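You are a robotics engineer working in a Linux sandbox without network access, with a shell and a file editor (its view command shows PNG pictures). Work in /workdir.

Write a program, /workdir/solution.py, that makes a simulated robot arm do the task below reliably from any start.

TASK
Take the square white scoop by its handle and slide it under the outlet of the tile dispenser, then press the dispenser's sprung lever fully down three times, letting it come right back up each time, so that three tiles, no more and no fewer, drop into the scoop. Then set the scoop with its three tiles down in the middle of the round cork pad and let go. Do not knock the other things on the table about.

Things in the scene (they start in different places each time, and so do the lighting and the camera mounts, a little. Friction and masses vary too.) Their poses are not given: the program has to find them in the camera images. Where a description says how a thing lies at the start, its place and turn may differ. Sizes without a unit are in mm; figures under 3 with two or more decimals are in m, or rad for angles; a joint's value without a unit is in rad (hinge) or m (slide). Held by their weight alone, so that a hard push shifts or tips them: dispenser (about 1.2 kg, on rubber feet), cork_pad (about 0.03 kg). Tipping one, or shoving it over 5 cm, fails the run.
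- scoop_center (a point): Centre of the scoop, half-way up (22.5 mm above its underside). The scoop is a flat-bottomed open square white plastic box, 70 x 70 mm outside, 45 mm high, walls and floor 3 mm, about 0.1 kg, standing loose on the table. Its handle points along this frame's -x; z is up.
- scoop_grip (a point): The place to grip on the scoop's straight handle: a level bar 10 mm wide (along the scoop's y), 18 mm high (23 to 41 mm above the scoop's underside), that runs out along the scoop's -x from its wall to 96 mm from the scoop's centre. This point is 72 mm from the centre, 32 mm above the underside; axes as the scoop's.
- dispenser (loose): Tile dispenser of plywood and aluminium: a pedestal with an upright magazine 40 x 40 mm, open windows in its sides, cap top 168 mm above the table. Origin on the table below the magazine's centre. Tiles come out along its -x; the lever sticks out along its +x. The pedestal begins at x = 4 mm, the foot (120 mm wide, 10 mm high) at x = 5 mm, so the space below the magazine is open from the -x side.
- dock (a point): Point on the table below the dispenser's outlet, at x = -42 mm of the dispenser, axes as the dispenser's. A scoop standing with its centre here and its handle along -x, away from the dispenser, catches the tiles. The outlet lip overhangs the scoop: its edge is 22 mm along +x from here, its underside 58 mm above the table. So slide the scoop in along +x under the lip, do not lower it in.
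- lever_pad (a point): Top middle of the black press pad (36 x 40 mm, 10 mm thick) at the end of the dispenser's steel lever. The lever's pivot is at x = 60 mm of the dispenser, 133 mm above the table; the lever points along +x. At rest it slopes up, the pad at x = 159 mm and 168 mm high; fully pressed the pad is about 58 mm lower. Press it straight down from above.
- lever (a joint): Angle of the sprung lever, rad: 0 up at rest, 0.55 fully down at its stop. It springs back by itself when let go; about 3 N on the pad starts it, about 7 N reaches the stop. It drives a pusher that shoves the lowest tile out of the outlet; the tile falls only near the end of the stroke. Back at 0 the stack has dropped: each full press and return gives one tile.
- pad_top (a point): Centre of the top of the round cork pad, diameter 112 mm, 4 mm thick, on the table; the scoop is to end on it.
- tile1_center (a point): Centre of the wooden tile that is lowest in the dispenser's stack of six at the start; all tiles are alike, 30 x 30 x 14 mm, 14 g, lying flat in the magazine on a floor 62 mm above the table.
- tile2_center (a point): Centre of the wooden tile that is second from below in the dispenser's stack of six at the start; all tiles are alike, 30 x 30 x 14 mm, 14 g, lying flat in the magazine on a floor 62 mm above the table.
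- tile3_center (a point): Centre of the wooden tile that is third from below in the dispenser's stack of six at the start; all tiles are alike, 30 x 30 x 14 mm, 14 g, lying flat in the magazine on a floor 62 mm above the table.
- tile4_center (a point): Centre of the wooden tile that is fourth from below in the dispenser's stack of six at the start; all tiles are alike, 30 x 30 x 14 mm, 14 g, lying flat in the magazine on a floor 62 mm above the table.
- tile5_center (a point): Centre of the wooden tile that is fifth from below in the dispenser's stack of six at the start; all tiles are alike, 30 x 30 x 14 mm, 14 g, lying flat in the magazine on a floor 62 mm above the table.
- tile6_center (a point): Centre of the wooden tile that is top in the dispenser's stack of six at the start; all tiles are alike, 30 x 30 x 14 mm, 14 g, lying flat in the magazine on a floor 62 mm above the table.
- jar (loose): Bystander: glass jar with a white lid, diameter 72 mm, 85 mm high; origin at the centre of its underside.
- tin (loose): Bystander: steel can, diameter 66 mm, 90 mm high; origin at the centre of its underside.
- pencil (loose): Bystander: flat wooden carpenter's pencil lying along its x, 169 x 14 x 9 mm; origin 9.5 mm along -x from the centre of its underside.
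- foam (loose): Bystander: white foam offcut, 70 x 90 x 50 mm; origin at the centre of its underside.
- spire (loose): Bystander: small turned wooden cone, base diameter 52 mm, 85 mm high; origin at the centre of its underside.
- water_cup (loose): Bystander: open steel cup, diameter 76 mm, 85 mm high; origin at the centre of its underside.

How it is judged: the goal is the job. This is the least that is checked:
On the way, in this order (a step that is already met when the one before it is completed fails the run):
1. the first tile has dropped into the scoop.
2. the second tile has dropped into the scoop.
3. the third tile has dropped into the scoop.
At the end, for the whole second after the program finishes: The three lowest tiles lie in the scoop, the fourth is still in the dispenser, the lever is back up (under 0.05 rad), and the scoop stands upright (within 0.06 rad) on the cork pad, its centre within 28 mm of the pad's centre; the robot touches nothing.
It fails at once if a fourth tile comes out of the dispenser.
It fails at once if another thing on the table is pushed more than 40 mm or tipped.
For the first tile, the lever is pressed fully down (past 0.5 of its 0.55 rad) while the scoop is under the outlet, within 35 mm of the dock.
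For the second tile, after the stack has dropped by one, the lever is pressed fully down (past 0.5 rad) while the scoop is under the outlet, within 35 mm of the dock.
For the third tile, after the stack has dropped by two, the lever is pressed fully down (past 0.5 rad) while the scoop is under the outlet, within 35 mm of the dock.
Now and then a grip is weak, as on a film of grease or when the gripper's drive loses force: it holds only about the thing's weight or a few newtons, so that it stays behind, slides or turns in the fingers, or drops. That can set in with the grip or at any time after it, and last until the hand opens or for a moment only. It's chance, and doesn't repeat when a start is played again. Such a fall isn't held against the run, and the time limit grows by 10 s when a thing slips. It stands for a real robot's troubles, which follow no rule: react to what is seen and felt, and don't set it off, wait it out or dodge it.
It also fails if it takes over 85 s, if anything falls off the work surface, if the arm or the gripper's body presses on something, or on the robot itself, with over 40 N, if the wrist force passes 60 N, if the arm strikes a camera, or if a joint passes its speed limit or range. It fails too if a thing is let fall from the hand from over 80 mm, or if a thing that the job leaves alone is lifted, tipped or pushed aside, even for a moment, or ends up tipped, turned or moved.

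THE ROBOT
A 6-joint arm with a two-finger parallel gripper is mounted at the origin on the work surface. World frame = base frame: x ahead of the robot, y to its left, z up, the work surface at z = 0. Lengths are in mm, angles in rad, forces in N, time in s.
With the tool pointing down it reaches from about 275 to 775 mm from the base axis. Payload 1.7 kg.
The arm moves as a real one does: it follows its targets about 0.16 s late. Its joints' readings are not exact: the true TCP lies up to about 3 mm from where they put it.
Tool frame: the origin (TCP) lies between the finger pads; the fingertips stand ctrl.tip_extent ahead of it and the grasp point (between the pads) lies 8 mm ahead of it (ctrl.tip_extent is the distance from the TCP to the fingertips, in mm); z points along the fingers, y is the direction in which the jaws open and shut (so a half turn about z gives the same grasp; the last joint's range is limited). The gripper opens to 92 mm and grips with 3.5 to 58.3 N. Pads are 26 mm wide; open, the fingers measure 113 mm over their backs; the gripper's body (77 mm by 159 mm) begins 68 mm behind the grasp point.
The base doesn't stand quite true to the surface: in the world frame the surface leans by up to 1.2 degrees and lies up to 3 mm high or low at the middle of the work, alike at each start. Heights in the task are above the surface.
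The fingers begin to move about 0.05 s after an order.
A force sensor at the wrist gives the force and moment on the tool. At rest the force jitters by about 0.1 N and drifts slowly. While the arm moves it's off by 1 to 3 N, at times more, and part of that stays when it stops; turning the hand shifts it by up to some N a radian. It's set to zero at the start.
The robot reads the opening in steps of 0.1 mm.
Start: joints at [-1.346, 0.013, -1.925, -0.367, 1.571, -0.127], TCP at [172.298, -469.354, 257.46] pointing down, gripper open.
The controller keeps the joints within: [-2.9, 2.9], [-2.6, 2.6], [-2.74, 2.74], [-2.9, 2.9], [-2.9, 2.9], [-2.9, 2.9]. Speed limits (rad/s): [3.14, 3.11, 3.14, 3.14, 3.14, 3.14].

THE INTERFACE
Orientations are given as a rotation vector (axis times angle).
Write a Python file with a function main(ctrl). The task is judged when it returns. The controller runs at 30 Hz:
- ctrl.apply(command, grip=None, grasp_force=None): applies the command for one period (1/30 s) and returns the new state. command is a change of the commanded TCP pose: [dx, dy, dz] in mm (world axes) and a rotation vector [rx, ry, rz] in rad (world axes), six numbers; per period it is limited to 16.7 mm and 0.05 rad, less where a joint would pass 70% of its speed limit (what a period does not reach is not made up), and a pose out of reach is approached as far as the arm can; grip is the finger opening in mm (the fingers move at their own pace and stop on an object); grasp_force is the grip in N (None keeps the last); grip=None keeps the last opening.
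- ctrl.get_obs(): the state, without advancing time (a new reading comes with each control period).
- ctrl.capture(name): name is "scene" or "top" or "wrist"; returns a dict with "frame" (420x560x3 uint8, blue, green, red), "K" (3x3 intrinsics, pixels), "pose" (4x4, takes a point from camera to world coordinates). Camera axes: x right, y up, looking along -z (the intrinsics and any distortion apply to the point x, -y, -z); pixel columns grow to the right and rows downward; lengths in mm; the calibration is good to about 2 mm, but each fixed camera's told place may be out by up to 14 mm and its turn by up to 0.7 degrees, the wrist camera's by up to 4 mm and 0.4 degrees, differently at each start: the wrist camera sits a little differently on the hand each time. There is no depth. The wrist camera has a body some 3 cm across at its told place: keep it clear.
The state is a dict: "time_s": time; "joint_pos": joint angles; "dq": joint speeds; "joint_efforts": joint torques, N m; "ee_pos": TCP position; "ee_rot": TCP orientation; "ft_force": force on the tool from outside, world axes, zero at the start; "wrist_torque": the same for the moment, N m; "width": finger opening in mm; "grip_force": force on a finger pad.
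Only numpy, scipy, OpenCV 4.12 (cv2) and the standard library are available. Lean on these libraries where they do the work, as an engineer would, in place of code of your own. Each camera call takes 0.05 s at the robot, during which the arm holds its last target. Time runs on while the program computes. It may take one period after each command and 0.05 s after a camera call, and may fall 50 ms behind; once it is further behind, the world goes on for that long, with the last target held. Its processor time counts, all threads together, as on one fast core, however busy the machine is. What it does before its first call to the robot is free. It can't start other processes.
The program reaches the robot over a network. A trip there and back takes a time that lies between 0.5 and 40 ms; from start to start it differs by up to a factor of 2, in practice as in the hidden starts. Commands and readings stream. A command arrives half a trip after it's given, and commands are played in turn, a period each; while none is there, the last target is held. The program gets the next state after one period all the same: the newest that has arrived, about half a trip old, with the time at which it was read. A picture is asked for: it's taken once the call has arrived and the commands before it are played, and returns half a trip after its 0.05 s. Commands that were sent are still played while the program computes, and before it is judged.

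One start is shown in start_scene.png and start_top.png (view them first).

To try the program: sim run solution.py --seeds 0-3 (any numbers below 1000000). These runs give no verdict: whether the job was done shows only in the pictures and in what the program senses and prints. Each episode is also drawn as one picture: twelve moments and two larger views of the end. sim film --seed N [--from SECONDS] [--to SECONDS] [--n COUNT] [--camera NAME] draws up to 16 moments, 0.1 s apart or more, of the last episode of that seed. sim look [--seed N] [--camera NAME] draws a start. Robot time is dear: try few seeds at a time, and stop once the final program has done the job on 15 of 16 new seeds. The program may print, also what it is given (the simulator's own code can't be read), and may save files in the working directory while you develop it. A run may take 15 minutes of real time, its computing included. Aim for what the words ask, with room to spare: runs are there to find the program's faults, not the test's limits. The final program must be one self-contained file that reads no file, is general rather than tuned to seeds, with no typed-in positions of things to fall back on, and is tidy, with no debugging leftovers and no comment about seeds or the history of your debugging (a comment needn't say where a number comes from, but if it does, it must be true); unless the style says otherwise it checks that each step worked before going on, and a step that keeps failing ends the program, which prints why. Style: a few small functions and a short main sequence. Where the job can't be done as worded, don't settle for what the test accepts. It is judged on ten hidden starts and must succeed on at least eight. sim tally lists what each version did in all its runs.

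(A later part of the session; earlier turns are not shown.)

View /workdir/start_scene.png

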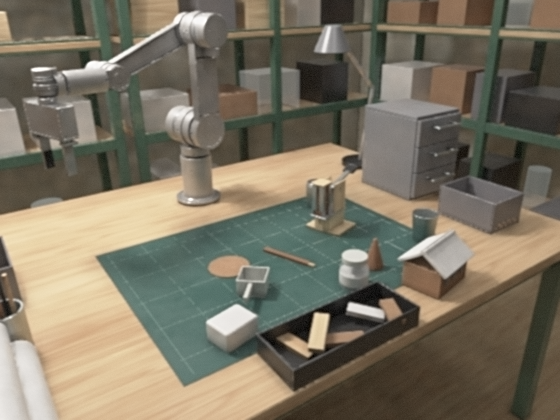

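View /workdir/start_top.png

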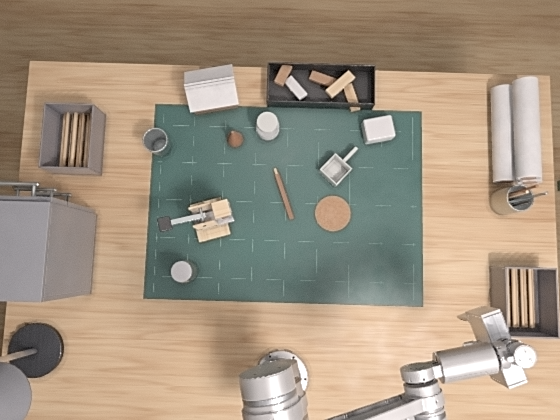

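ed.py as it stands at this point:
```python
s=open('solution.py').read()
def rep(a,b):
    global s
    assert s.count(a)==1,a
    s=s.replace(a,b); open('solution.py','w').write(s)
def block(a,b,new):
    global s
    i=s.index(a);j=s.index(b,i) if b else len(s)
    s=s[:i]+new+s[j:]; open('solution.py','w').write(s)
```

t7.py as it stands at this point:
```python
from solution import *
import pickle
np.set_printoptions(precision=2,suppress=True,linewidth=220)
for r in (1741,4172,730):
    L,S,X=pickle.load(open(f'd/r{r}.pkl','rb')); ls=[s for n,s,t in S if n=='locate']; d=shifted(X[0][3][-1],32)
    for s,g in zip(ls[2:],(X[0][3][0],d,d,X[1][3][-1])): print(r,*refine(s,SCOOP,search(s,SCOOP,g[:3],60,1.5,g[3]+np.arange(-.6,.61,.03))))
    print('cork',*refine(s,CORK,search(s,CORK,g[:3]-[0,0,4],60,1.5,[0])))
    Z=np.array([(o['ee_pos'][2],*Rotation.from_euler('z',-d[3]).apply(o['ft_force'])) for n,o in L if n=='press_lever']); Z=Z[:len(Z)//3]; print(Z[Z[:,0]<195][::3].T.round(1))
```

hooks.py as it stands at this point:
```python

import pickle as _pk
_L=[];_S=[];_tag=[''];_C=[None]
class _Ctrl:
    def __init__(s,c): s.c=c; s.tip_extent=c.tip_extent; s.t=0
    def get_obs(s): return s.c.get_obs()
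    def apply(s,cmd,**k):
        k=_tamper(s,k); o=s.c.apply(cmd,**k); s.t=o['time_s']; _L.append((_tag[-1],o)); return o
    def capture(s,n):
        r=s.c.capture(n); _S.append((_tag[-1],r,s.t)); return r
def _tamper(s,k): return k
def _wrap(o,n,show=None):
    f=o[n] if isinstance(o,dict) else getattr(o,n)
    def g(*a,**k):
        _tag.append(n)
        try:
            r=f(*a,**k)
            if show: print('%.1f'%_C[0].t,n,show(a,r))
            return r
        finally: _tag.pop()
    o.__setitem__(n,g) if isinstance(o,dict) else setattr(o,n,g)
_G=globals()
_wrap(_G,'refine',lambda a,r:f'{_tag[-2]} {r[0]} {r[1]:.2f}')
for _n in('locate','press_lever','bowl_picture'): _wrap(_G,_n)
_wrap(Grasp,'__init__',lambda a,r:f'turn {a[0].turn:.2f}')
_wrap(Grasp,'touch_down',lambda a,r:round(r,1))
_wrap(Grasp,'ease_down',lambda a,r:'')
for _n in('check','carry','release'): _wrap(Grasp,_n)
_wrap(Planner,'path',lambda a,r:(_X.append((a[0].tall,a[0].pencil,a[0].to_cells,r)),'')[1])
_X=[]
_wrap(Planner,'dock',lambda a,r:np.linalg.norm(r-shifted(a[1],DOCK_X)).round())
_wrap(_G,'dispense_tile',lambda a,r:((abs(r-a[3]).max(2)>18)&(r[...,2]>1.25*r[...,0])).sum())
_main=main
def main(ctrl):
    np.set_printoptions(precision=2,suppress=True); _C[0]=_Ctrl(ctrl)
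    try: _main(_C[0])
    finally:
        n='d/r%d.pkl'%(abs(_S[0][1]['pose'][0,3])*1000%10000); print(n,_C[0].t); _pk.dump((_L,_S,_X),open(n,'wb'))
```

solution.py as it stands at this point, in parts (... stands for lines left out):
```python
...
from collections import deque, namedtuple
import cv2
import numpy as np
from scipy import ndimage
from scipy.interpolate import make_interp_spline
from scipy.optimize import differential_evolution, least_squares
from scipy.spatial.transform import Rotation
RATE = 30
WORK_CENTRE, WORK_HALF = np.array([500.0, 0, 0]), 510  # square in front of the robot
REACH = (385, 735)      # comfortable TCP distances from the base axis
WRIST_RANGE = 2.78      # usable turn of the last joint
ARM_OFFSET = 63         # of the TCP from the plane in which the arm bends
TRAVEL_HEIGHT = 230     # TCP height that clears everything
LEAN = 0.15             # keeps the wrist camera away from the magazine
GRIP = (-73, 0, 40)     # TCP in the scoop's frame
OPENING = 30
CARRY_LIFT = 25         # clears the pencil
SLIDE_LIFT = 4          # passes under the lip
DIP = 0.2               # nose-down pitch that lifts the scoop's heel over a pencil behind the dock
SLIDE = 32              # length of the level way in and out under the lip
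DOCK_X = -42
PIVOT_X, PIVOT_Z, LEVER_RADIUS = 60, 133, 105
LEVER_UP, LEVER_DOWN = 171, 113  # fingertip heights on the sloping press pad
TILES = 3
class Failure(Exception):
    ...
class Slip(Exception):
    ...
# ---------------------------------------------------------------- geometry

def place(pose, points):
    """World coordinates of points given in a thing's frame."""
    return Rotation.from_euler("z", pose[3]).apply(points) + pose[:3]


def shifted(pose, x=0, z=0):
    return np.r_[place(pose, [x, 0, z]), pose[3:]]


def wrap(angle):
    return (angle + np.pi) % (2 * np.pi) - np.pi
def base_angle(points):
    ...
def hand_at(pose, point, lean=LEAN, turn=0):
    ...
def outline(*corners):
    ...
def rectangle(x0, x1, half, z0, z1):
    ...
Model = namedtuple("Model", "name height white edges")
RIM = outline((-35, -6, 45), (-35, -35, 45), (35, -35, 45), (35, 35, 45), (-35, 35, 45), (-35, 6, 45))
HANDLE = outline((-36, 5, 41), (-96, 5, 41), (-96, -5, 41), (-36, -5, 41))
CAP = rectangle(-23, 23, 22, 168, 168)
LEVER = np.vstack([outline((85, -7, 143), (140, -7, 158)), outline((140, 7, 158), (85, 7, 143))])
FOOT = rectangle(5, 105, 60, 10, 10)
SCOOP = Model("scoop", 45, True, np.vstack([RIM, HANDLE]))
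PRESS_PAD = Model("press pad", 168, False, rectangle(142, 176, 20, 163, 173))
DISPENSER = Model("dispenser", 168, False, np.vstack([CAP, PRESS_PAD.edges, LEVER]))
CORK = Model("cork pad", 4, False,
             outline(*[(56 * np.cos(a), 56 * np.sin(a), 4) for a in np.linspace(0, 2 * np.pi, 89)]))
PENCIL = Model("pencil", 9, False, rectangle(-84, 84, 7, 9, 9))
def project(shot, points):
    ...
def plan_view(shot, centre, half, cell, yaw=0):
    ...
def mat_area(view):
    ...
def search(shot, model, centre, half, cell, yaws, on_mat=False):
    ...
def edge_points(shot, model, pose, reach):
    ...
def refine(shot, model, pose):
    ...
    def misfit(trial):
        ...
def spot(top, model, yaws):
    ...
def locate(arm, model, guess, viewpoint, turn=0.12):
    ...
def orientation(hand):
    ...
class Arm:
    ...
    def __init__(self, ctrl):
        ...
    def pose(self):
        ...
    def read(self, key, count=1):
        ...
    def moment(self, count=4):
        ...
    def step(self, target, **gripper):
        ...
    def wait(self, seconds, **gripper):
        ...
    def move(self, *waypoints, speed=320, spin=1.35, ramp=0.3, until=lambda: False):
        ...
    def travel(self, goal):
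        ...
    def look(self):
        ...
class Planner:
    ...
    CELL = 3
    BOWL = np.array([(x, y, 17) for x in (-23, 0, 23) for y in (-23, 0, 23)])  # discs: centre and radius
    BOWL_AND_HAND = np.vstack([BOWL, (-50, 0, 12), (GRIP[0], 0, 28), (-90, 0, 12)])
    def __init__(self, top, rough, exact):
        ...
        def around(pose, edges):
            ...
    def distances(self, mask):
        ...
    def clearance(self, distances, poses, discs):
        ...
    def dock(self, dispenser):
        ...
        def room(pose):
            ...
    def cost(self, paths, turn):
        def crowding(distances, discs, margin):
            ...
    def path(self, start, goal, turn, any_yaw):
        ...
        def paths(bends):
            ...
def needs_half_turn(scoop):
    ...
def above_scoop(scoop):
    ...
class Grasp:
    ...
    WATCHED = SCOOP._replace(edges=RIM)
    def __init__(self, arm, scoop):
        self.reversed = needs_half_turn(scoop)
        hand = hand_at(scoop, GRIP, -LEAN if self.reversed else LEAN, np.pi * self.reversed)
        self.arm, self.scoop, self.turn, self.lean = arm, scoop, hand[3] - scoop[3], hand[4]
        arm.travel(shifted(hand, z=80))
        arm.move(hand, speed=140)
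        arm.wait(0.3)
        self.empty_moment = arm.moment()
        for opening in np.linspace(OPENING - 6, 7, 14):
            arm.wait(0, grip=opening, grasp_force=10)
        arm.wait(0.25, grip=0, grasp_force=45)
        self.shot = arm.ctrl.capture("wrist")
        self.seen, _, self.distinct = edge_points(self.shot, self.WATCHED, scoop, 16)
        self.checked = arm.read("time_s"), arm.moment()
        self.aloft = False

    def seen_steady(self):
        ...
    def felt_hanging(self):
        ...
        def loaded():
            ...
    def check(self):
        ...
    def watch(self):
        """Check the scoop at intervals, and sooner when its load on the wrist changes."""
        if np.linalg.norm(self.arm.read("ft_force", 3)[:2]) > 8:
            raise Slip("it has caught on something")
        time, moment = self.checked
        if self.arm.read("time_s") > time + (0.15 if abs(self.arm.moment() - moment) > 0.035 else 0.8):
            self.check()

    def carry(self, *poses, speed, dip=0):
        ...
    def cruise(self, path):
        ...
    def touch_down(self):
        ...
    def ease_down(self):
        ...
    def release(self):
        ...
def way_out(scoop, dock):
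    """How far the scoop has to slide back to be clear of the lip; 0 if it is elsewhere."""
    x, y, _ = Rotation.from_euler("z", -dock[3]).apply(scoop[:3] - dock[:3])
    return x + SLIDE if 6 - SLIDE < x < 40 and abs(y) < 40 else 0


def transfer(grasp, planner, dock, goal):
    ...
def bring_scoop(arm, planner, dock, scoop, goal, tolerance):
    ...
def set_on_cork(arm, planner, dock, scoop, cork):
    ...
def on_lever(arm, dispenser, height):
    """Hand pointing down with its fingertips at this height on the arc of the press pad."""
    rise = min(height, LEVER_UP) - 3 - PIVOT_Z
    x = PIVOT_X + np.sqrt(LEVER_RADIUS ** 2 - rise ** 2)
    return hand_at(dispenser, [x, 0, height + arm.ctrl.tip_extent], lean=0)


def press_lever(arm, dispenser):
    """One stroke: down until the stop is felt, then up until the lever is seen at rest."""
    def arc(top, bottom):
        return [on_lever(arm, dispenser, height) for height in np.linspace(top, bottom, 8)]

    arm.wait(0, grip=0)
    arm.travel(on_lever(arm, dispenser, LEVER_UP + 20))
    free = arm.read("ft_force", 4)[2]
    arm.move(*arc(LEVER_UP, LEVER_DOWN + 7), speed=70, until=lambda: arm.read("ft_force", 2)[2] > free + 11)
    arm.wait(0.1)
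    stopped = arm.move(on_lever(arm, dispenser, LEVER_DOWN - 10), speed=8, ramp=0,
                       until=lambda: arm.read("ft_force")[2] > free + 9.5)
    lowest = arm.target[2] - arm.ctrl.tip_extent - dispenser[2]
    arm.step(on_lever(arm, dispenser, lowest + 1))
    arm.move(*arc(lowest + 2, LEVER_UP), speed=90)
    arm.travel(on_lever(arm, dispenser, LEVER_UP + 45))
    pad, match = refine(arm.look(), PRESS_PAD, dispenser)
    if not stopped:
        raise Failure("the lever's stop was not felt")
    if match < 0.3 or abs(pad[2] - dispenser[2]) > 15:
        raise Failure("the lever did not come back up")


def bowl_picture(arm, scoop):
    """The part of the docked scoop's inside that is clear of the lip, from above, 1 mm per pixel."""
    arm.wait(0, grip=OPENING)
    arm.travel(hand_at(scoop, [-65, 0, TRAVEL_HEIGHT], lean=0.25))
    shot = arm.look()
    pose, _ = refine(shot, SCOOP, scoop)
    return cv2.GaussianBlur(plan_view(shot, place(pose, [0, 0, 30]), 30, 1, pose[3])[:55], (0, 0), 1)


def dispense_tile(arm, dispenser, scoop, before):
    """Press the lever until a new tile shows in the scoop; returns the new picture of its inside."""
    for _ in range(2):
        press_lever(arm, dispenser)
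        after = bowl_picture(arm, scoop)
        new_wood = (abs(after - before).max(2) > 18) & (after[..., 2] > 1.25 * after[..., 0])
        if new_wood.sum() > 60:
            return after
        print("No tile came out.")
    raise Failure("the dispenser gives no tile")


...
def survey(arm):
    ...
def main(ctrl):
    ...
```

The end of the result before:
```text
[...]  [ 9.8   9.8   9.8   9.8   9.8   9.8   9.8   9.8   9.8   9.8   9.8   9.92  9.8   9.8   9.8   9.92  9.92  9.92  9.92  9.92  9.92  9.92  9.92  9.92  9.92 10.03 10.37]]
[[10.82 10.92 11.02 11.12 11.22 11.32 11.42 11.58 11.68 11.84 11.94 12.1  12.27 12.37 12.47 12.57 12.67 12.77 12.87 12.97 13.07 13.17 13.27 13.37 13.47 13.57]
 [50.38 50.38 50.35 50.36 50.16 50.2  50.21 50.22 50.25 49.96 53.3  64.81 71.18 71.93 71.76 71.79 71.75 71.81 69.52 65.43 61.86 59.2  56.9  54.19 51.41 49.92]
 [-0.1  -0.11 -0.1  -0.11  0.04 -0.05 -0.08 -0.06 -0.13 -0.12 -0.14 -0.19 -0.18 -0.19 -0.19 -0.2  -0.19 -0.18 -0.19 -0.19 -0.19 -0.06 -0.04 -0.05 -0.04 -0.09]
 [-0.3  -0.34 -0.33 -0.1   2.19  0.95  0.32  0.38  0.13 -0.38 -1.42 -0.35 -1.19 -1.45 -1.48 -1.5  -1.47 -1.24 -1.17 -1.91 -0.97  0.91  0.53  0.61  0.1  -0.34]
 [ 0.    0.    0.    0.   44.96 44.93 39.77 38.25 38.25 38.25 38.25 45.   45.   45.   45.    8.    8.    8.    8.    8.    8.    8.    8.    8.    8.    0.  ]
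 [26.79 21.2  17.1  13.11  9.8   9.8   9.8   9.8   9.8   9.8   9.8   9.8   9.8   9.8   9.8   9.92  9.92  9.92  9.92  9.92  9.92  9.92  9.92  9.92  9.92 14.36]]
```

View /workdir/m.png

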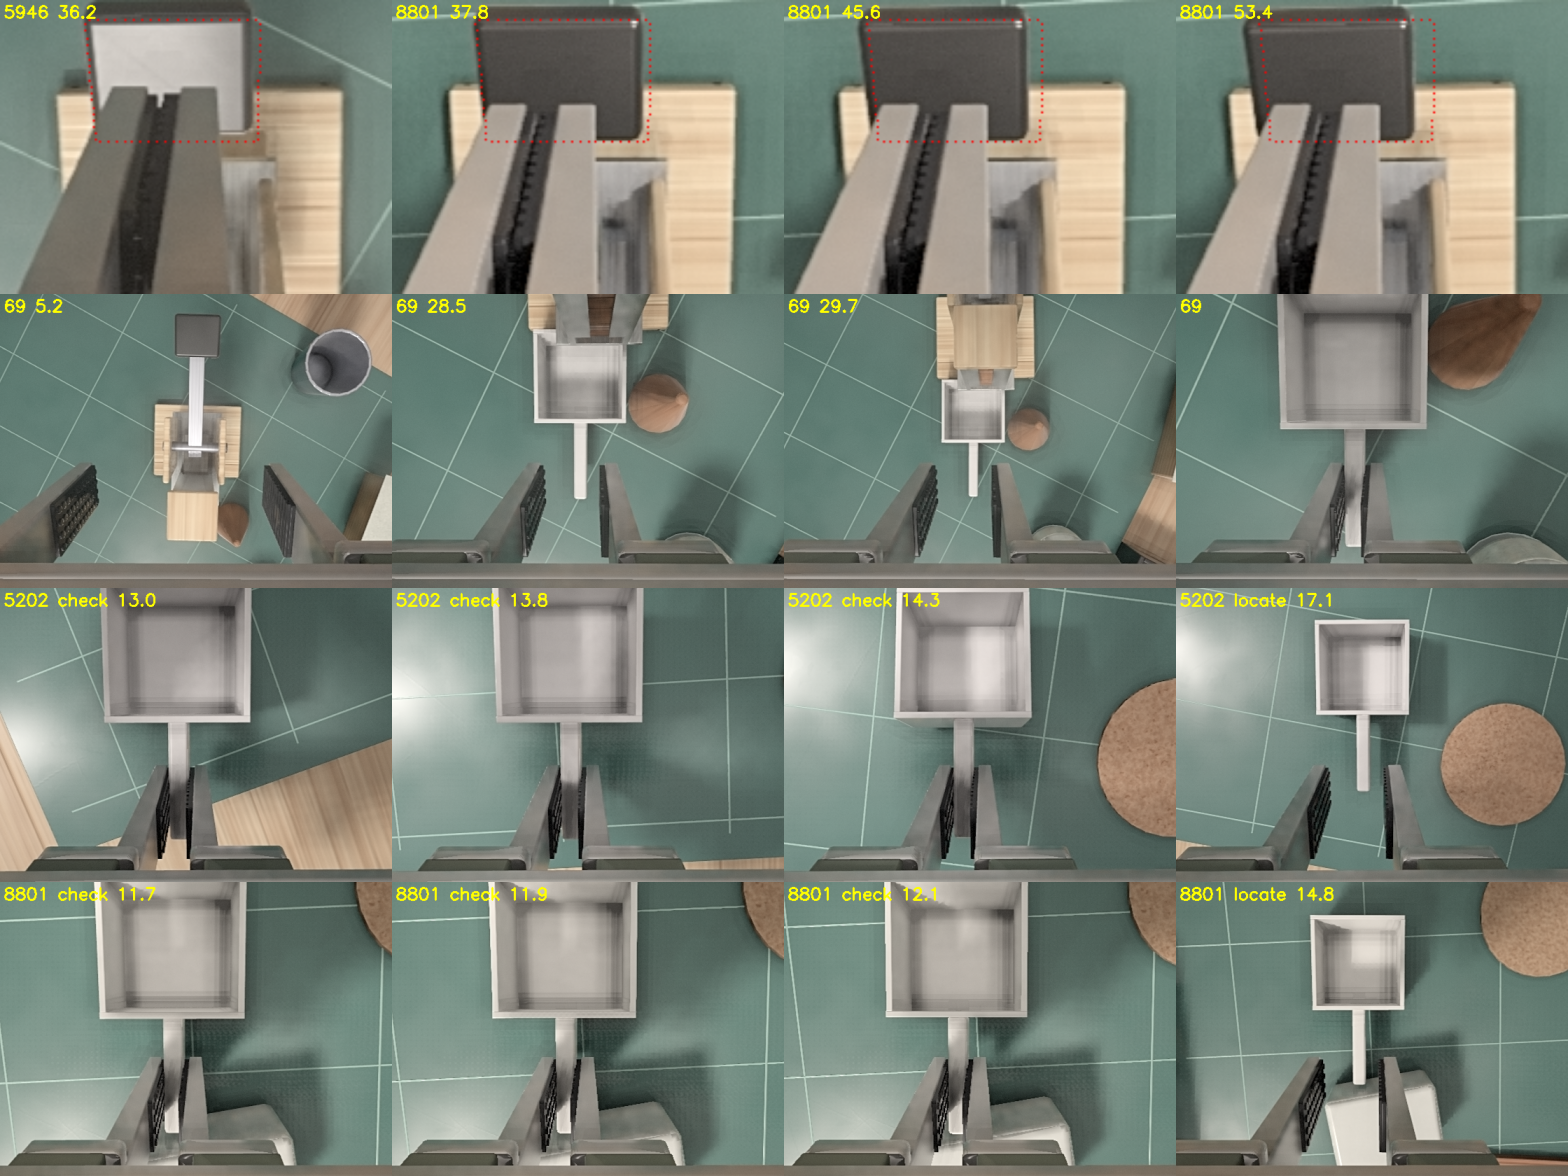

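```bash
cd /workdir; python3 - <<'E'
from ed import *
block('    pad, match = refine(arm.look(), PRESS_PAD','def bowl_picture','''    if not stopped:
        raise Failure("the lever's stop was not felt")
    if not any(lever_is_up(arm.look(), dispenser) for _ in range(5)):
        raise Failure("the lever did not come back up")


''')
rep('def press_lever(','''def lever_is_up(shot, dispenser):
    """Seen from beyond the lever's end, a pad that hangs low appears shifted along the lever."""
    seen = search(shot, PRESS_PAD, dispenser[:3], 22, 1, [dispenser[3]])
    return abs(relative(dispenser, seen)[0]) < 8


def press_lever(''')
rep('def shifted(','''def relative(frame, pose):
    """Position of a pose in a thing's frame."""
    return Rotation.from_euler("z", -frame[3]).apply(pose[:3] - frame[:3])


def shifted(''')
rep('Rotation.from_euler("z", -dock[3]).apply(scoop[:3] - dock[:3])','relative(dock, scoop)')
rep('OPENING = 30\n','OPENING = 30\nGRIP_FORCE = 45\n')
rep('grasp_force=45','grasp_force=GRIP_FORCE')
rep('''        time, moment = self.checked
''','''        if self.arm.read("grip_force") < GRIP_FORCE / 3:
            raise Slip("the grip has gone weak")
        time, moment = self.checked
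''')
E
cat > t9.py <<'E'
from solution import *
import pickle
for r,d in ((5946,[596.42,173.85,2.95,2.04]),(8801,[631.36,163.76,2.45,1.51]),(5202,[623.5,140.63,-.27,2.13]),(5919,[647.98,10.33,5.1,1.88]),(730,[607.53,220.69,3.92,1.74]),(1741,[429.14,126.33,1.89,1.12]),(4172,[570.76,119.77,3.6,1.56])):
    L,S,X=pickle.load(open(f'd/r{r}.pkl','rb')); d=np.array(d)
    print(r,[relative(d,search(s,PRESS_PAD,d[:3],22,1,[d[3]]))[:2].round(1).tolist() for n,s,t in S if n=='press_lever'])
E
python3 t9.py
python3 - <<'E'
s=open('hooks.py').read()
s=s.replace("    finally:\n        n='d/r","    finally:\n        _C[0].capture('top')\n        n='d/r")
s=s.replace("_wrap(_G,'refine',lambda a,r:f'{_tag[-2]} {r[0]} {r[1]:.2f}')","_M=[]\n_rf=refine\ndef refine(*a):\n    r=_rf(*a); _M.append(round(float(r[1]),2)); return r")
s=s.replace("for _n in('locate','press_lever','bowl_picture'): _wrap(_G,_n)","for _n in('press_lever','bowl_picture'): _wrap(_G,_n)\n_wrap(_G,'locate',lambda a,r:f'{a[1].name} {r} {_M[-1]}')")
open('hooks.py','w').write(s)
E
cat solution.py
```

```text
5946 [[-2.2, 0.0]]
8801 [[1.9, 1.1], [1.8, 3.1], [-17.9, -19.1]]
5202 [[-18.0, 8.9], [-18.0, 8.9], [-18.0, 8.9]]
5919 [[3.2, 0.0], [3.5, 1.0], [2.8, 2.2]]
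730 [[-19.1, -17.0], [-19.1, -17.0], [-18.2, -17.2]]
1741 [[2.2, -0.0], [2.7, 1.3], [1.8, 3.1]]
4172 [[3.0, 2.0], [3.0, 3.0], [3.0, 4.0]]
"""Catch three tiles from the dispenser in the scoop and set the scoop on the cork pad.

A thing's pose is (x, y, z, yaw), z being the surface below it. The hand's pose is
(x, y, z, yaw, lean); a positive lean tips the hand back, away from its camera side.
Units: mm, rad, N, N m, s.
"""
from collections import deque, namedtuple

import cv2
import numpy as np
from scipy import ndimage
from scipy.interpolate import make_interp_spline
from scipy.optimize import differential_evolution, least_squares
from scipy.spatial.transform import Rotation

RATE = 30
WORK_CENTRE, WORK_HALF = np.array([500.0, 0, 0]), 510  # square in front of the robot
REACH = (385, 735)      # comfortable TCP distances from the base axis
WRIST_RANGE = 2.78      # usable turn of the last joint
ARM_OFFSET = 63         # of the TCP from the plane in which the arm bends
TRAVEL_HEIGHT = 230     # TCP height that clears everything
LEAN = 0.15             # keeps the wrist camera away from the magazine
GRIP = (-73, 0, 40)     # TCP in the scoop's frame
OPENING = 30
GRIP_FORCE = 45
CARRY_LIFT = 25         # clears the pencil
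SLIDE_LIFT = 4          # passes under the lip
DIP = 0.2               # nose-down pitch that lifts the scoop's heel over a pencil behind the dock
SLIDE = 32              # length of the level way in and out under the lip
DOCK_X = -42
PIVOT_X, PIVOT_Z, LEVER_RADIUS = 60, 133, 105
LEVER_UP, LEVER_DOWN = 171, 113  # fingertip heights on the sloping press pad
TILES = 3


class Failure(Exception):
    """A step that cannot be completed."""


class Slip(Exception):
    """The scoop has moved in the fingers."""


# ---------------------------------------------------------------- geometry

def place(pose, points):
    """World coordinates of points given in a thing's frame."""
    return Rotation.from_euler("z", pose[3]).apply(points) + pose[:3]


def relative(frame, pose):
    """Position of a pose in a thing's frame."""
    return Rotation.from_euler("z", -frame[3]).apply(pose[:3] - frame[:3])


def shifted(pose, x=0, z=0):
    return np.r_[place(pose, [x, 0, z]), pose[3:]]


def wrap(angle):
    return (angle + np.pi) % (2 * np.pi) - np.pi


def base_angle(points):
    """Angle of the first joint with the TCP at these points."""
    x, y = points[..., 0], points[..., 1]
    return np.arctan2(y, x) - ARM_OFFSET / np.hypot(x, y)


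def hand_at(pose, point, lean=LEAN, turn=0):
    """Hand pose at a point of a thing's frame, its yaw taken within the wrist's range."""
    position = place(pose, point)
    middle = base_angle(position)
    return np.r_[position, middle + wrap(pose[3] + turn - middle), lean]


def outline(*corners):
    """Points every 2 mm along a line of corners, each followed by the line's direction."""
    rows = []
    for a, b in zip(np.float64(corners[:-1]), np.float64(corners[1:])):
        length = np.linalg.norm(b - a)
        count = round(length / 2)
        rows += [np.r_[a + (b - a) * (i + 0.5) / count, (b - a) / length] for i in range(count)]
    return np.array(rows)


def rectangle(x0, x1, half, z0, z1):
    return outline((x0, -half, z0), (x1, -half, z1), (x1, half, z1), (x0, half, z0), (x0, -half, z0))


# A model's edges lie near the given height and run anticlockwise; things are white or wood-coloured.
Model = namedtuple("Model", "name height white edges")
RIM = outline((-35, -6, 45), (-35, -35, 45), (35, -35, 45), (35, 35, 45), (-35, 35, 45), (-35, 6, 45))
HANDLE = outline((-36, 5, 41), (-96, 5, 41), (-96, -5, 41), (-36, -5, 41))
CAP = rectangle(-23, 23, 22, 168, 168)
LEVER = np.vstack([outline((85, -7, 143), (140, -7, 158)), outline((140, 7, 158), (85, 7, 143))])
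FOOT = rectangle(5, 105, 60, 10, 10)
SCOOP = Model("scoop", 45, True, np.vstack([RIM, HANDLE]))
PRESS_PAD = Model("press pad", 168, False, rectangle(142, 176, 20, 163, 173))
DISPENSER = Model("dispenser", 168, False, np.vstack([CAP, PRESS_PAD.edges, LEVER]))
CORK = Model("cork pad", 4, False,
             outline(*[(56 * np.cos(a), 56 * np.sin(a), 4) for a in np.linspace(0, 2 * np.pi, 89)]))
PENCIL = Model("pencil", 9, False, rectangle(-84, 84, 7, 9, 9))


# ------------------------------------------------------------------ vision

def project(shot, points):
    local = (points - shot["pose"][:3, 3]) @ shot["pose"][:3, :3] * [1, -1, -1]
    pixels = local @ shot["K"].T
    return pixels[..., :2] / pixels[..., 2:]


def plan_view(shot, centre, half, cell, yaw=0):
    """The picture laid on the level plane through centre; rows run along x, columns along y."""
    n = int(2 * half / cell) + 1
    corners = np.float32([[0, 0], [n, 0], [n, n], [0, n]])
    world = place(np.r_[centre, yaw], np.c_[corners[:, ::-1] * cell - half, np.zeros(4)])
    warp = cv2.getPerspectiveTransform(np.float32(project(shot, world)), corners)
    return np.float32(cv2.warpPerspective(shot["frame"], warp, (n, n), borderMode=cv2.BORDER_REPLICATE))


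def mat_area(view):
    """Mask of the rectangular green mat, with whatever stands on it."""
    green = np.uint8(view[..., 1] - view[..., 2] > 3)
    border = max(cv2.findContours(green, cv2.RETR_EXTERNAL, cv2.CHAIN_APPROX_SIMPLE)[0], key=cv2.contourArea)
    return cv2.fillConvexPoly(np.zeros_like(green), np.int32(cv2.boxPoints(cv2.minAreaRect(border))), 1) > 0


def search(shot, model, centre, half, cell, yaws, on_mat=False):
    """The pose within half of centre at which the model's edges best match the picture's."""
    edges = model.edges[::2]
    border = int(np.hypot(edges[:, 0], edges[:, 1]).max() / cell) + 2
    view = plan_view(shot, centre + [0, 0, model.height], half + border * cell, cell)
    blue, green, red = cv2.split(cv2.GaussianBlur(view, (0, 0), 0.6))
    slope = (cv2.Sobel(red, -1, 0, 1) + 1j * cv2.Sobel(red, -1, 1, 0)) / 64
    field = ndimage.gaussian_filter(slope ** 2 / (abs(slope) ** 2 + 1), 0.7)  # squaring drops an edge's sign
    allowed = np.ones_like(red, bool)
    if on_mat:
        allowed = mat_area(view) & (green - red < 18) & ((red - blue < 35) if model.white else (red - blue > 18))
    cells = np.argwhere(allowed[border:-border, border:-border])
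    best, pose = -np.inf, None
    for yaw in yaws:
        turn = Rotation.from_euler("z", yaw)
        offsets = np.rint(turn.apply(edges[:, :3])[:, :2] / cell).astype(int) + border
        across = np.complex64(turn.apply(edges[:, 3:]) @ [1j, 1, 0]) ** 2
        scores = (field.take((cells @ [len(red), 1])[:, None] + offsets @ [len(red), 1]) * across).real.sum(1)
        if scores.max() > best:
            best, pose = scores.max(), np.r_[centre[:2] + cells[scores.argmax()] * cell - half, centre[2], yaw]
    return pose


def edge_points(shot, model, pose, reach):
    """For each model point: the sharpest picture edge within reach pixels, its normal, and if it is distinct."""
    at = project(shot, place(pose, model.edges[:, :3]))
    along = project(shot, place(pose, model.edges[:, :3] + model.edges[:, 3:])) - at
    inward = along[:, ::-1] * [1, -1] / np.linalg.norm(along, axis=1, keepdims=True)
    steps = np.arange(-reach - 0.75, reach + 0.8, 0.25)
    cols, rows = np.moveaxis(at[:, None] + steps[:, None] * inward[:, None], -1, 0)
    blue, _, red = cv2.split(shot["frame"])
    shade = np.minimum(blue, red) if model.white else red
    profile = ndimage.map_coordinates(shade, [rows, cols], float, order=1, cval=np.nan)
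    rise = np.nan_to_num(profile[:, 6:] - profile[:, :-6])
    contrast = rise if model.white else abs(rise)
    return at + steps[3:-3][contrast.argmax(1), None] * inward, inward, contrast.max(1) > 8


def refine(shot, model, pose):
    """Fit a pose to the picture's edges; also returns the share of the model that matches."""
    def misfit(trial):
        return ((project(shot, place(trial, model.edges[:, :3])) - seen) * normal).sum(1) * distinct

    for reach in (9, 5, 2) if model.white else (5, 3, 2):
        seen, normal, distinct = edge_points(shot, model, pose, reach)
        pose = least_squares(misfit, pose, loss="cauchy", f_scale=reach / 4, x_scale=[1, 1, 1, 0.01], max_nfev=12).x
    return pose, np.mean(distinct & (abs(misfit(pose)) < 1.2))


def spot(top, model, yaws):
    """Rough pose of a thing in the top picture."""
    return search(top, model, WORK_CENTRE, WORK_HALF, 3, yaws, on_mat=True)


def locate(arm, model, guess, viewpoint, turn=0.12):
    """Exact pose of a thing, from a wrist picture taken at viewpoint(guess)."""
    for aside in (0, 15, -15):
        arm.travel(viewpoint(np.r_[place(guess, [0, aside, 0]), guess[3]]))
        shot = arm.look()
        rough = search(shot, model, guess[:3], 60, 1.5, guess[3] + np.arange(-turn, turn + 0.01, 0.03))
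        pose, match = refine(shot, model, rough)
        if match > 0.45 and abs(pose[2] - guess[2]) < 25:
            return pose
    raise Failure(f"cannot make out the {model.name}")


# --------------------------------------------------------------------- arm

def orientation(hand):
    return Rotation.from_euler("ZYX", [hand[3], -hand[4], np.pi])


class Arm:
    """Smooth, guarded motion on top of the controller's incremental commands."""

    def __init__(self, ctrl):
        self.ctrl = ctrl
        self.states = deque([ctrl.get_obs()], maxlen=8)
        self.target = self.pose()

    def pose(self):
        state = self.states[-1]
        yaw, pitch, _ = Rotation.from_rotvec(state["ee_rot"]).as_euler("ZYX")
        return hand_at(np.r_[state["ee_pos"], yaw], [0, 0, 0], -pitch)

    def read(self, key, count=1):
        return np.mean([state[key] for state in list(self.states)[-count:]], axis=0)

    def moment(self, count=4):
        """Moment about the axis along which the jaws shut."""
        return orientation(self.target).inv().apply(self.read("wrist_torque", count))[1]

    def step(self, target, **gripper):
        turn = (orientation(target) * orientation(self.target).inv()).as_rotvec()
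        self.states.append(self.ctrl.apply(np.r_[target[:3] - self.target[:3], turn], **gripper))
        self.target = target

    def wait(self, seconds, **gripper):
        for _ in range(max(1, round(seconds * RATE))):
            self.step(self.target, **gripper)

    def move(self, *waypoints, speed=320, spin=1.35, ramp=0.3, until=lambda: False):
        """Pass through the waypoints with rounded corners; True if until() ended the move early."""
        path = np.array([self.target, *waypoints])
        legs = np.diff(path, axis=0)
        times = np.maximum(np.linalg.norm(legs[:, :3], axis=1) / speed, np.linalg.norm(legs[:, 3:], axis=1) / spin)
        ticks = np.r_[0, np.cumsum(times * RATE + 1e-6)]
        half = round(ramp * RATE / 2)
        even = make_interp_spline(ticks, path, k=1)(np.arange(-half, ticks[-1] + half + 1).clip(0, ticks[-1]))
        start = self.read("ft_force", 3)
        for target in ndimage.uniform_filter1d(even, 2 * half + 1, axis=0, mode="nearest")[1:]:
            self.step(target)
            if until():
                return True
            if np.linalg.norm(self.read("ft_force", 2)) > np.linalg.norm(start) + 22:
                self.step(self.pose())
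                raise Failure("the hand ran into something")
        return False

    def travel(self, goal):
        """Take the empty hand to goal over everything on the table and let it come to rest."""
        for _ in range(3):
            near = np.linalg.norm(goal[:2] - self.target[:2]) < 50 and abs(goal[3] - self.target[3]) < 0.5
            height = max(goal[2], self.target[2], 0 if near else TRAVEL_HEIGHT)
            climb = max(self.target[2], min(height, TRAVEL_HEIGHT))
            self.move(np.r_[self.target[:2], climb, self.target[3:]], np.r_[goal[:2], height, goal[3:]], goal)
            self.wait(0.3)
            error = self.pose() - goal
            if np.linalg.norm(error[:3]) < 6 and np.linalg.norm(error[3:]) < 0.02:
                return
            self.wait(0.3)
            self.target = self.pose()  # the controller drops whatever a period could not reach
        raise Failure(f"cannot reach {goal.round(2)}")

    def look(self):
        self.wait(0.1)
        return self.ctrl.capture("wrist")


# ---------------------------------------------------------------- planning

class Planner:
    """Low paths for the scoop: around tall things and, where there is room, around flat ones."""

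    CELL = 3
    BOWL = np.array([(x, y, 17) for x in (-23, 0, 23) for y in (-23, 0, 23)])  # discs: centre and radius
    BOWL_AND_HAND = np.vstack([BOWL, (-50, 0, 12), (GRIP[0], 0, 28), (-90, 0, 12)])

    def __init__(self, top, rough, exact):
        """rough and exact: the scoop's, dispenser's and cork's poses by the top and by the wrist camera."""
        centre = WORK_CENTRE + [0, 0, 20]
        cells = (np.array(rough)[:, :2] - centre[:2] + WORK_HALF) / self.CELL
        self.to_cells = np.polyfit(np.array(exact)[:, :2] @ [1, 1j], cells @ [1, 1j], 1)

        def around(pose, edges):
            """Distance on the map from the solid that stands below these edges."""
            points = place(pose, np.vstack([edges[:, :3], edges[:, :3] * [1, 1, 0]]))
            mask = np.zeros(top["frame"].shape[:2], np.uint8)
            cv2.fillConvexPoly(mask, cv2.convexHull(np.int32(project(top, points).round())), 255)
            return self.distances(plan_view({**top, "frame": mask}, centre, WORK_HALF, self.CELL) > 127)

        view = plan_view(top, centre, WORK_HALF, self.CELL)
        blue, green, red = cv2.split(view)
        unlike_mat = ((green - red < 0.5 * cv2.medianBlur(np.uint8((green - red).clip(0)), 61) - 3)
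                      | (red - cv2.medianBlur(np.uint8(red), 61) > 35))
        things = np.where(mat_area(view), unlike_mat, red - blue < 20)
        scoop, dispenser, cork = rough
        self.pencil = around(spot(top, PENCIL, np.arange(0, np.pi, 0.03)), PENCIL.edges)
        self.cork = around(cork, CORK.edges)
        known = np.min([self.pencil, self.cork, around(scoop, RIM), around(scoop, HANDLE), around(dispenser, FOOT),
                        around(dispenser, rectangle(-23, 105, 28, 168, 168))], axis=0)
        self.bystanders = self.distances(ndimage.binary_opening(things & (known > 9), np.ones((5, 5))))
        self.tall = np.min([self.bystanders, around(dispenser, FOOT),
                            around(dispenser, rectangle(-23, 180, 30, 20, 20))], axis=0)

    def distances(self, mask):
        return (ndimage.distance_transform_edt(~mask) - ndimage.distance_transform_edt(mask)) * self.CELL

    def clearance(self, distances, poses, discs):
        """Gap between the discs and the mapped things at each of the scoop's poses."""
        spots = poses[..., :1] + 1j * poses[..., 1:2] + np.exp(1j * poses[..., 3:]) * (discs[:, :2] @ [1, 1j])
        cells = np.polyval(self.to_cells, spots)
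        gaps = ndimage.map_coordinates(distances, [cells.real, cells.imag], order=0, mode="nearest") - discs[:, 2]
        return gaps.min(-1)

    def dock(self, dispenser):
        """The scoop's pose under the outlet, moved a little aside if a bystander crowds the way in."""
        def room(pose):
            lane = np.linspace(pose, shifted(pose, -SLIDE), 5)
            return min(self.clearance(self.bystanders, lane, self.BOWL_AND_HAND).min(), 2)

        options = [(0, 0, 0), (0, 5, 0), (0, 9, 0), (3, 9, 0.2), (0, 13, 0), (3, 13, 0.2)]  # back, aside, turn
        return max((np.r_[place(dispenser, [DOCK_X - back, side * aside, 0]), dispenser[3] - side * turn]
                    for back, aside, turn in options for side in (1, -1)), key=room)

    def cost(self, paths, turn):
        def crowding(distances, discs, margin):
            return (1 - self.clearance(distances, paths, discs) / margin).clip(0) ** 2

        grips = paths[..., :2] + GRIP[0] * np.stack([np.cos(paths[..., 3]), np.sin(paths[..., 3])], -1)
        radius = np.linalg.norm(grips, axis=-1)
        trouble = (60 * crowding(self.tall, self.BOWL_AND_HAND, 30)
                   + 12 * crowding(self.pencil, self.BOWL, 25).clip(0, 1)
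                   + 1.5 * crowding(self.cork, self.BOWL, 10).clip(0, 1)
                   + abs(radius - radius.clip(*REACH))
                   + 500 * (abs(paths[..., 3] + turn - base_angle(grips)) - WRIST_RANGE).clip(0))
        lengths = np.linalg.norm(np.diff(paths, axis=-2) * [1, 1, 0, 100], axis=-1)
        return (lengths * (1 + np.maximum(trouble[..., 1:], trouble[..., :-1]))).sum(-1) + 30 * trouble[..., -1]

    def path(self, start, goal, turn, any_yaw):
        """Scoop poses from start to goal, the hand's yaw being the scoop's plus turn."""
        def paths(bends):
            bends = bends.reshape(10, -1).T
            knots = np.tile(np.linspace(start, goal, 5), (len(bends), 1, 1))
            knots[:, 1:4, [0, 1, 3]] += bends[:, :9].reshape(-1, 3, 3) * [280, 220, 2]
            knots[..., 3] += 2.5 * any_yaw * bends[:, 9:] * np.linspace(0, 1, 5)
            return make_interp_spline(range(5), knots, k=1, axis=1)(np.linspace(0, 4, 41))

        rng = np.random.default_rng(0)
        detours = np.outer(np.linspace(-1, 1, 120), [0.7, 0, 0, 1, 0, 0, 0.7, 0, 0, 0]) + rng.normal(0, 0.2, (120, 10))
        best = differential_evolution(lambda bends: self.cost(paths(bends), turn), [(-1, 1)] * 10, init=detours,
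                                      maxiter=70, polish=False, vectorized=True, updating="deferred", rng=rng)
        path = paths(best.x)[0]
        gaps = self.clearance(self.tall, path, self.BOWL_AND_HAND)
        if gaps.min() < min(gaps[0], gaps[-1], 8) - 6:
            raise Failure("there is no free path for the scoop")
        return path


# ------------------------------------------------------------------- scoop

def needs_half_turn(scoop):
    """Whether the wrist's range forbids gripping with the camera above the bowl."""
    hand = hand_at(scoop, GRIP)
    return abs(hand[3] - base_angle(hand)) > WRIST_RANGE


def above_scoop(scoop):
    if needs_half_turn(scoop):
        return hand_at(scoop, [28, 0, 140], turn=np.pi)
    return hand_at(scoop, [GRIP[0], 0, 130])


class Grasp:
    """The scoop in the hand: moves it by its own pose and watches that it stays put in the fingers."""

    WATCHED = SCOOP._replace(edges=RIM)

    def __init__(self, arm, scoop):
        self.reversed = needs_half_turn(scoop)
        hand = hand_at(scoop, GRIP, -LEAN if self.reversed else LEAN, np.pi * self.reversed)
        self.arm, self.scoop, self.turn, self.lean = arm, scoop, hand[3] - scoop[3], hand[4]
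        arm.travel(shifted(hand, z=80))
        arm.move(hand, speed=140)
        arm.wait(0.3)
        self.empty_moment = arm.moment()
        for opening in np.linspace(OPENING - 6, 7, 14):
            arm.wait(0, grip=opening, grasp_force=10)
        arm.wait(0.25, grip=0, grasp_force=GRIP_FORCE)
        self.shot = arm.ctrl.capture("wrist")
        self.seen, _, self.distinct = edge_points(self.shot, self.WATCHED, scoop, 16)
        self.checked = arm.read("time_s"), arm.moment()
        self.aloft = False

    def seen_steady(self):
        """Whether the rim is where the wrist camera saw it on gripping."""
        shot = {**self.shot, "frame": self.arm.ctrl.capture("wrist")["frame"]}
        seen, _, _ = edge_points(shot, self.WATCHED, self.scoop, 16)
        steady = self.distinct & (np.linalg.norm(seen - self.seen, axis=1) < 2.5)
        return steady.sum() > 0.5 * self.distinct.sum()

    def felt_hanging(self):
        """Whether the wrist bears the bowl's moment; in doubt, the arm stops for a quiet reading."""
        def loaded():
            return (self.empty_moment - self.arm.moment()) * np.sign(self.lean) > 0.03

        if not loaded():
            self.arm.wait(0.4)
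        return loaded()

    def check(self):
        """Raise Slip unless the scoop is still held; a reversed hand hides the bowl from its camera."""
        if not 7 < self.arm.read("width") < 13:
            raise Slip("the fingers have lost the handle")
        if self.reversed and self.aloft and not self.felt_hanging():
            raise Slip("its weight is gone")
        if not self.reversed and not self.seen_steady():
            raise Slip("it has moved in the fingers")
        self.checked = self.arm.read("time_s"), self.arm.moment()

    def watch(self):
        """Check the scoop at intervals, and sooner when its load on the wrist changes."""
        if np.linalg.norm(self.arm.read("ft_force", 3)[:2]) > 8:
            raise Slip("it has caught on something")
        if self.arm.read("grip_force") < GRIP_FORCE / 3:
            raise Slip("the grip has gone weak")
        time, moment = self.checked
        if self.arm.read("time_s") > time + (0.15 if abs(self.arm.moment() - moment) > 0.035 else 0.8):
            self.check()

    def carry(self, *poses, speed, dip=0):
        """Move the scoop through the poses, pitched nose-down by dip about the front of its rim."""
        front = np.array([35, 0, SCOOP.height])
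        grip = front + Rotation.from_euler("y", dip).apply(GRIP - front)
        lean = self.lean - dip * np.sign(self.lean)
        hands = [np.r_[place(pose, grip), pose[3] + self.turn, lean] for pose in poses]
        self.arm.move(*hands, speed=speed, spin=0.5 if dip else 1.2, until=self.watch)

    def cruise(self, path):
        """Carry the lifted scoop along a path."""
        self.aloft = True
        self.arm.wait(0.15)
        self.check()
        self.carry(*path + [0, 0, CARRY_LIFT, 0], speed=150)
        self.aloft = False

    def touch_down(self):
        """Lower the scoop until the wrist feels the surface; returns how far that was."""
        arm = self.arm
        arm.wait(0.3)
        self.check()
        height, force, moment = arm.target[2], arm.read("ft_force", 4)[2], arm.moment()
        if not arm.move(shifted(arm.target, z=-20), speed=10, ramp=0,
                        until=lambda: arm.read("ft_force")[2] > force + 2.5 or abs(arm.moment(1) - moment) > 0.08):
            raise Failure("the scoop did not meet the surface")
        arm.step(shifted(arm.target, z=1.5))
        return height - arm.target[2]

    def ease_down(self):
        """After a slip, lower the handle with a light grip, so that the scoop settles flat."""
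        arm = self.arm
        arm.wait(0.3)
        if arm.read("width") > 7:
            force = arm.read("ft_force", 4)[2]
            arm.wait(0, grasp_force=8)
            arm.move(np.r_[arm.target[:2], self.scoop[2] + GRIP[2], arm.target[3:]], speed=25, ramp=0,
                     until=lambda: arm.read("ft_force")[2] > force + 4)

    def release(self):
        """Let go; returns where the scoop should now be."""
        self.arm.wait(0.1)
        self.arm.wait(0.4, grip=OPENING)
        return shifted(self.arm.target[:4] - [0, 0, 0, self.turn], -GRIP[0], -GRIP[2])


def way_out(scoop, dock):
    """How far the scoop has to slide back to be clear of the lip; 0 if it is elsewhere."""
    x, y, _ = relative(dock, scoop)
    return x + SLIDE if 6 - SLIDE < x < 40 and abs(y) < 40 else 0


def transfer(grasp, planner, dock, goal):
    """Take the gripped scoop to goal, sliding it low wherever it is under the lip."""
    start, docking = grasp.scoop, goal is dock
    dip = DIP if planner.clearance(planner.pencil, shifted(dock, -SLIDE), planner.BOWL) < 3 else 0
    if depth := way_out(start, dock):
        grasp.carry(shifted(start, z=SLIDE_LIFT), shifted(start, -depth, SLIDE_LIFT), speed=45, dip=dip)
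        start = shifted(start, -depth)
    grasp.carry(shifted(start, z=CARRY_LIFT), speed=70)
    end = np.r_[goal[:3], hand_at(goal, GRIP, turn=grasp.turn)[3] - grasp.turn]
    path = planner.path(start, shifted(end, -SLIDE) if docking else end, grasp.turn, any_yaw=not docking)
    grasp.cruise(path)
    low = shifted(path[-1], z=9)
    grasp.carry(low, speed=60, dip=dip if docking else 0)
    low[2] += SLIDE_LIFT - grasp.touch_down()
    if docking:
        grasp.carry(low, shifted(low, SLIDE), speed=45, dip=dip)
        if dip:
            grasp.carry(shifted(low, SLIDE), speed=45)
        grasp.touch_down()


def bring_scoop(arm, planner, dock, scoop, goal, tolerance):
    """Move the scoop to goal, gripping it anew after a slip; returns its pose as seen there."""
    for _ in range(5):
        grasp = Grasp(arm, scoop)
        try:
            transfer(grasp, planner, dock, goal)
        except Slip as sign:
            print(f"Setting the scoop down: {sign}.")
            grasp.ease_down()
        guess = grasp.release()
        scoop = locate(arm, SCOOP, np.r_[guess[:2], scoop[2], guess[3]], above_scoop, turn=0.6)
        aligned = goal is not dock or abs(wrap(scoop[3] - dock[3])) < 0.12
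        if aligned and np.linalg.norm(scoop[:2] - goal[:2]) < tolerance:
            return scoop
    raise Failure("the scoop did not get to its place in five tries")


def set_on_cork(arm, planner, dock, scoop, cork):
    """Put the scoop in the middle of the pad, and see that the pad has stayed under it."""
    for _ in range(2):
        goal = np.r_[place(cork, [0, 0, CORK.height]), scoop[3]]
        scoop = bring_scoop(arm, planner, dock, scoop, goal, tolerance=10)
        cork = locate(arm, CORK, cork, lambda _: above_scoop(scoop), turn=0)
        if np.linalg.norm(scoop[:2] - cork[:2]) < 14:
            return
    raise Failure("the cork pad keeps shifting")


# --------------------------------------------------------------- dispenser

def on_lever(arm, dispenser, height):
    """Hand pointing down with its fingertips at this height on the arc of the press pad."""
    rise = min(height, LEVER_UP) - 3 - PIVOT_Z
    x = PIVOT_X + np.sqrt(LEVER_RADIUS ** 2 - rise ** 2)
    return hand_at(dispenser, [x, 0, height + arm.ctrl.tip_extent], lean=0)


def lever_is_up(shot, dispenser):
    """Seen from beyond the lever's end, a pad that hangs low appears shifted along the lever."""
    seen = search(shot, PRESS_PAD, dispenser[:3], 22, 1, [dispenser[3]])
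    return abs(relative(dispenser, seen)[0]) < 8


def press_lever(arm, dispenser):
    """One stroke: down until the stop is felt, then up until the lever is seen at rest."""
    def arc(top, bottom):
        return [on_lever(arm, dispenser, height) for height in np.linspace(top, bottom, 8)]

    arm.wait(0, grip=0)
    arm.travel(on_lever(arm, dispenser, LEVER_UP + 20))
    free = arm.read("ft_force", 4)[2]
    arm.move(*arc(LEVER_UP, LEVER_DOWN + 7), speed=70, until=lambda: arm.read("ft_force", 2)[2] > free + 11)
    arm.wait(0.1)
    stopped = arm.move(on_lever(arm, dispenser, LEVER_DOWN - 10), speed=8, ramp=0,
                       until=lambda: arm.read("ft_force")[2] > free + 9.5)
    lowest = arm.target[2] - arm.ctrl.tip_extent - dispenser[2]
    arm.step(on_lever(arm, dispenser, lowest + 1))
    arm.move(*arc(lowest + 2, LEVER_UP), speed=90)
    arm.travel(on_lever(arm, dispenser, LEVER_UP + 45))
    if not stopped:
        raise Failure("the lever's stop was not felt")
    if not any(lever_is_up(arm.look(), dispenser) for _ in range(5)):
        raise Failure("the lever did not come back up")


def bowl_picture(arm, scoop):
    """The part of the docked scoop's inside that is clear of the lip, from above, 1 mm per pixel."""
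    arm.wait(0, grip=OPENING)
    arm.travel(hand_at(scoop, [-65, 0, TRAVEL_HEIGHT], lean=0.25))
    shot = arm.look()
    pose, _ = refine(shot, SCOOP, scoop)
    return cv2.GaussianBlur(plan_view(shot, place(pose, [0, 0, 30]), 30, 1, pose[3])[:55], (0, 0), 1)


def dispense_tile(arm, dispenser, scoop, before):
    """Press the lever until a new tile shows in the scoop; returns the new picture of its inside."""
    for _ in range(2):
        press_lever(arm, dispenser)
        after = bowl_picture(arm, scoop)
        new_wood = (abs(after - before).max(2) > 18) & (after[..., 2] > 1.25 * after[..., 0])
        if new_wood.sum() > 60:
            return after
        print("No tile came out.")
    raise Failure("the dispenser gives no tile")


# -------------------------------------------------------------------- task

def survey(arm):
    """Find the things roughly from the top, then exactly with the wrist camera."""
    top = arm.ctrl.capture("top")
    rough_scoop = spot(top, SCOOP, np.arange(-np.pi, np.pi, 0.06))
    rough_dispenser = spot(top, DISPENSER, np.arange(-np.pi, np.pi, 0.03))
    rough_cork = spot(top, CORK, [0])
    cork = locate(arm, CORK, rough_cork, lambda pose: hand_at(pose, [-50, 0, TRAVEL_HEIGHT]), turn=0)
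    dispenser = locate(arm, DISPENSER, rough_dispenser, lambda pose: hand_at(pose, [55, 0, 290]))
    arm.wait(0, grip=OPENING)
    scoop = locate(arm, SCOOP, rough_scoop + (cork - rough_cork) * [1, 1, 1, 0], above_scoop, turn=0.18)
    planner = Planner(top, (rough_scoop, rough_dispenser, rough_cork), (scoop, dispenser, cork))
    return scoop, dispenser, cork, planner


def main(ctrl):
    cv2.setNumThreads(1)
    arm = Arm(ctrl)
    try:
        scoop, dispenser, cork, planner = survey(arm)
        dock = planner.dock(dispenser)
        scoop = bring_scoop(arm, planner, dock, scoop, dock, tolerance=9)
        inside = bowl_picture(arm, scoop)
        for _ in range(TILES):
            inside = dispense_tile(arm, dispenser, scoop, inside)
        scoop = locate(arm, SCOOP, scoop, above_scoop)
        set_on_cork(arm, planner, dock, scoop, cork)
        print("Done: three tiles dropped into the scoop, which stands on the cork pad.")
    except Failure as reason:
        print(f"Stopped: {reason}.")
```

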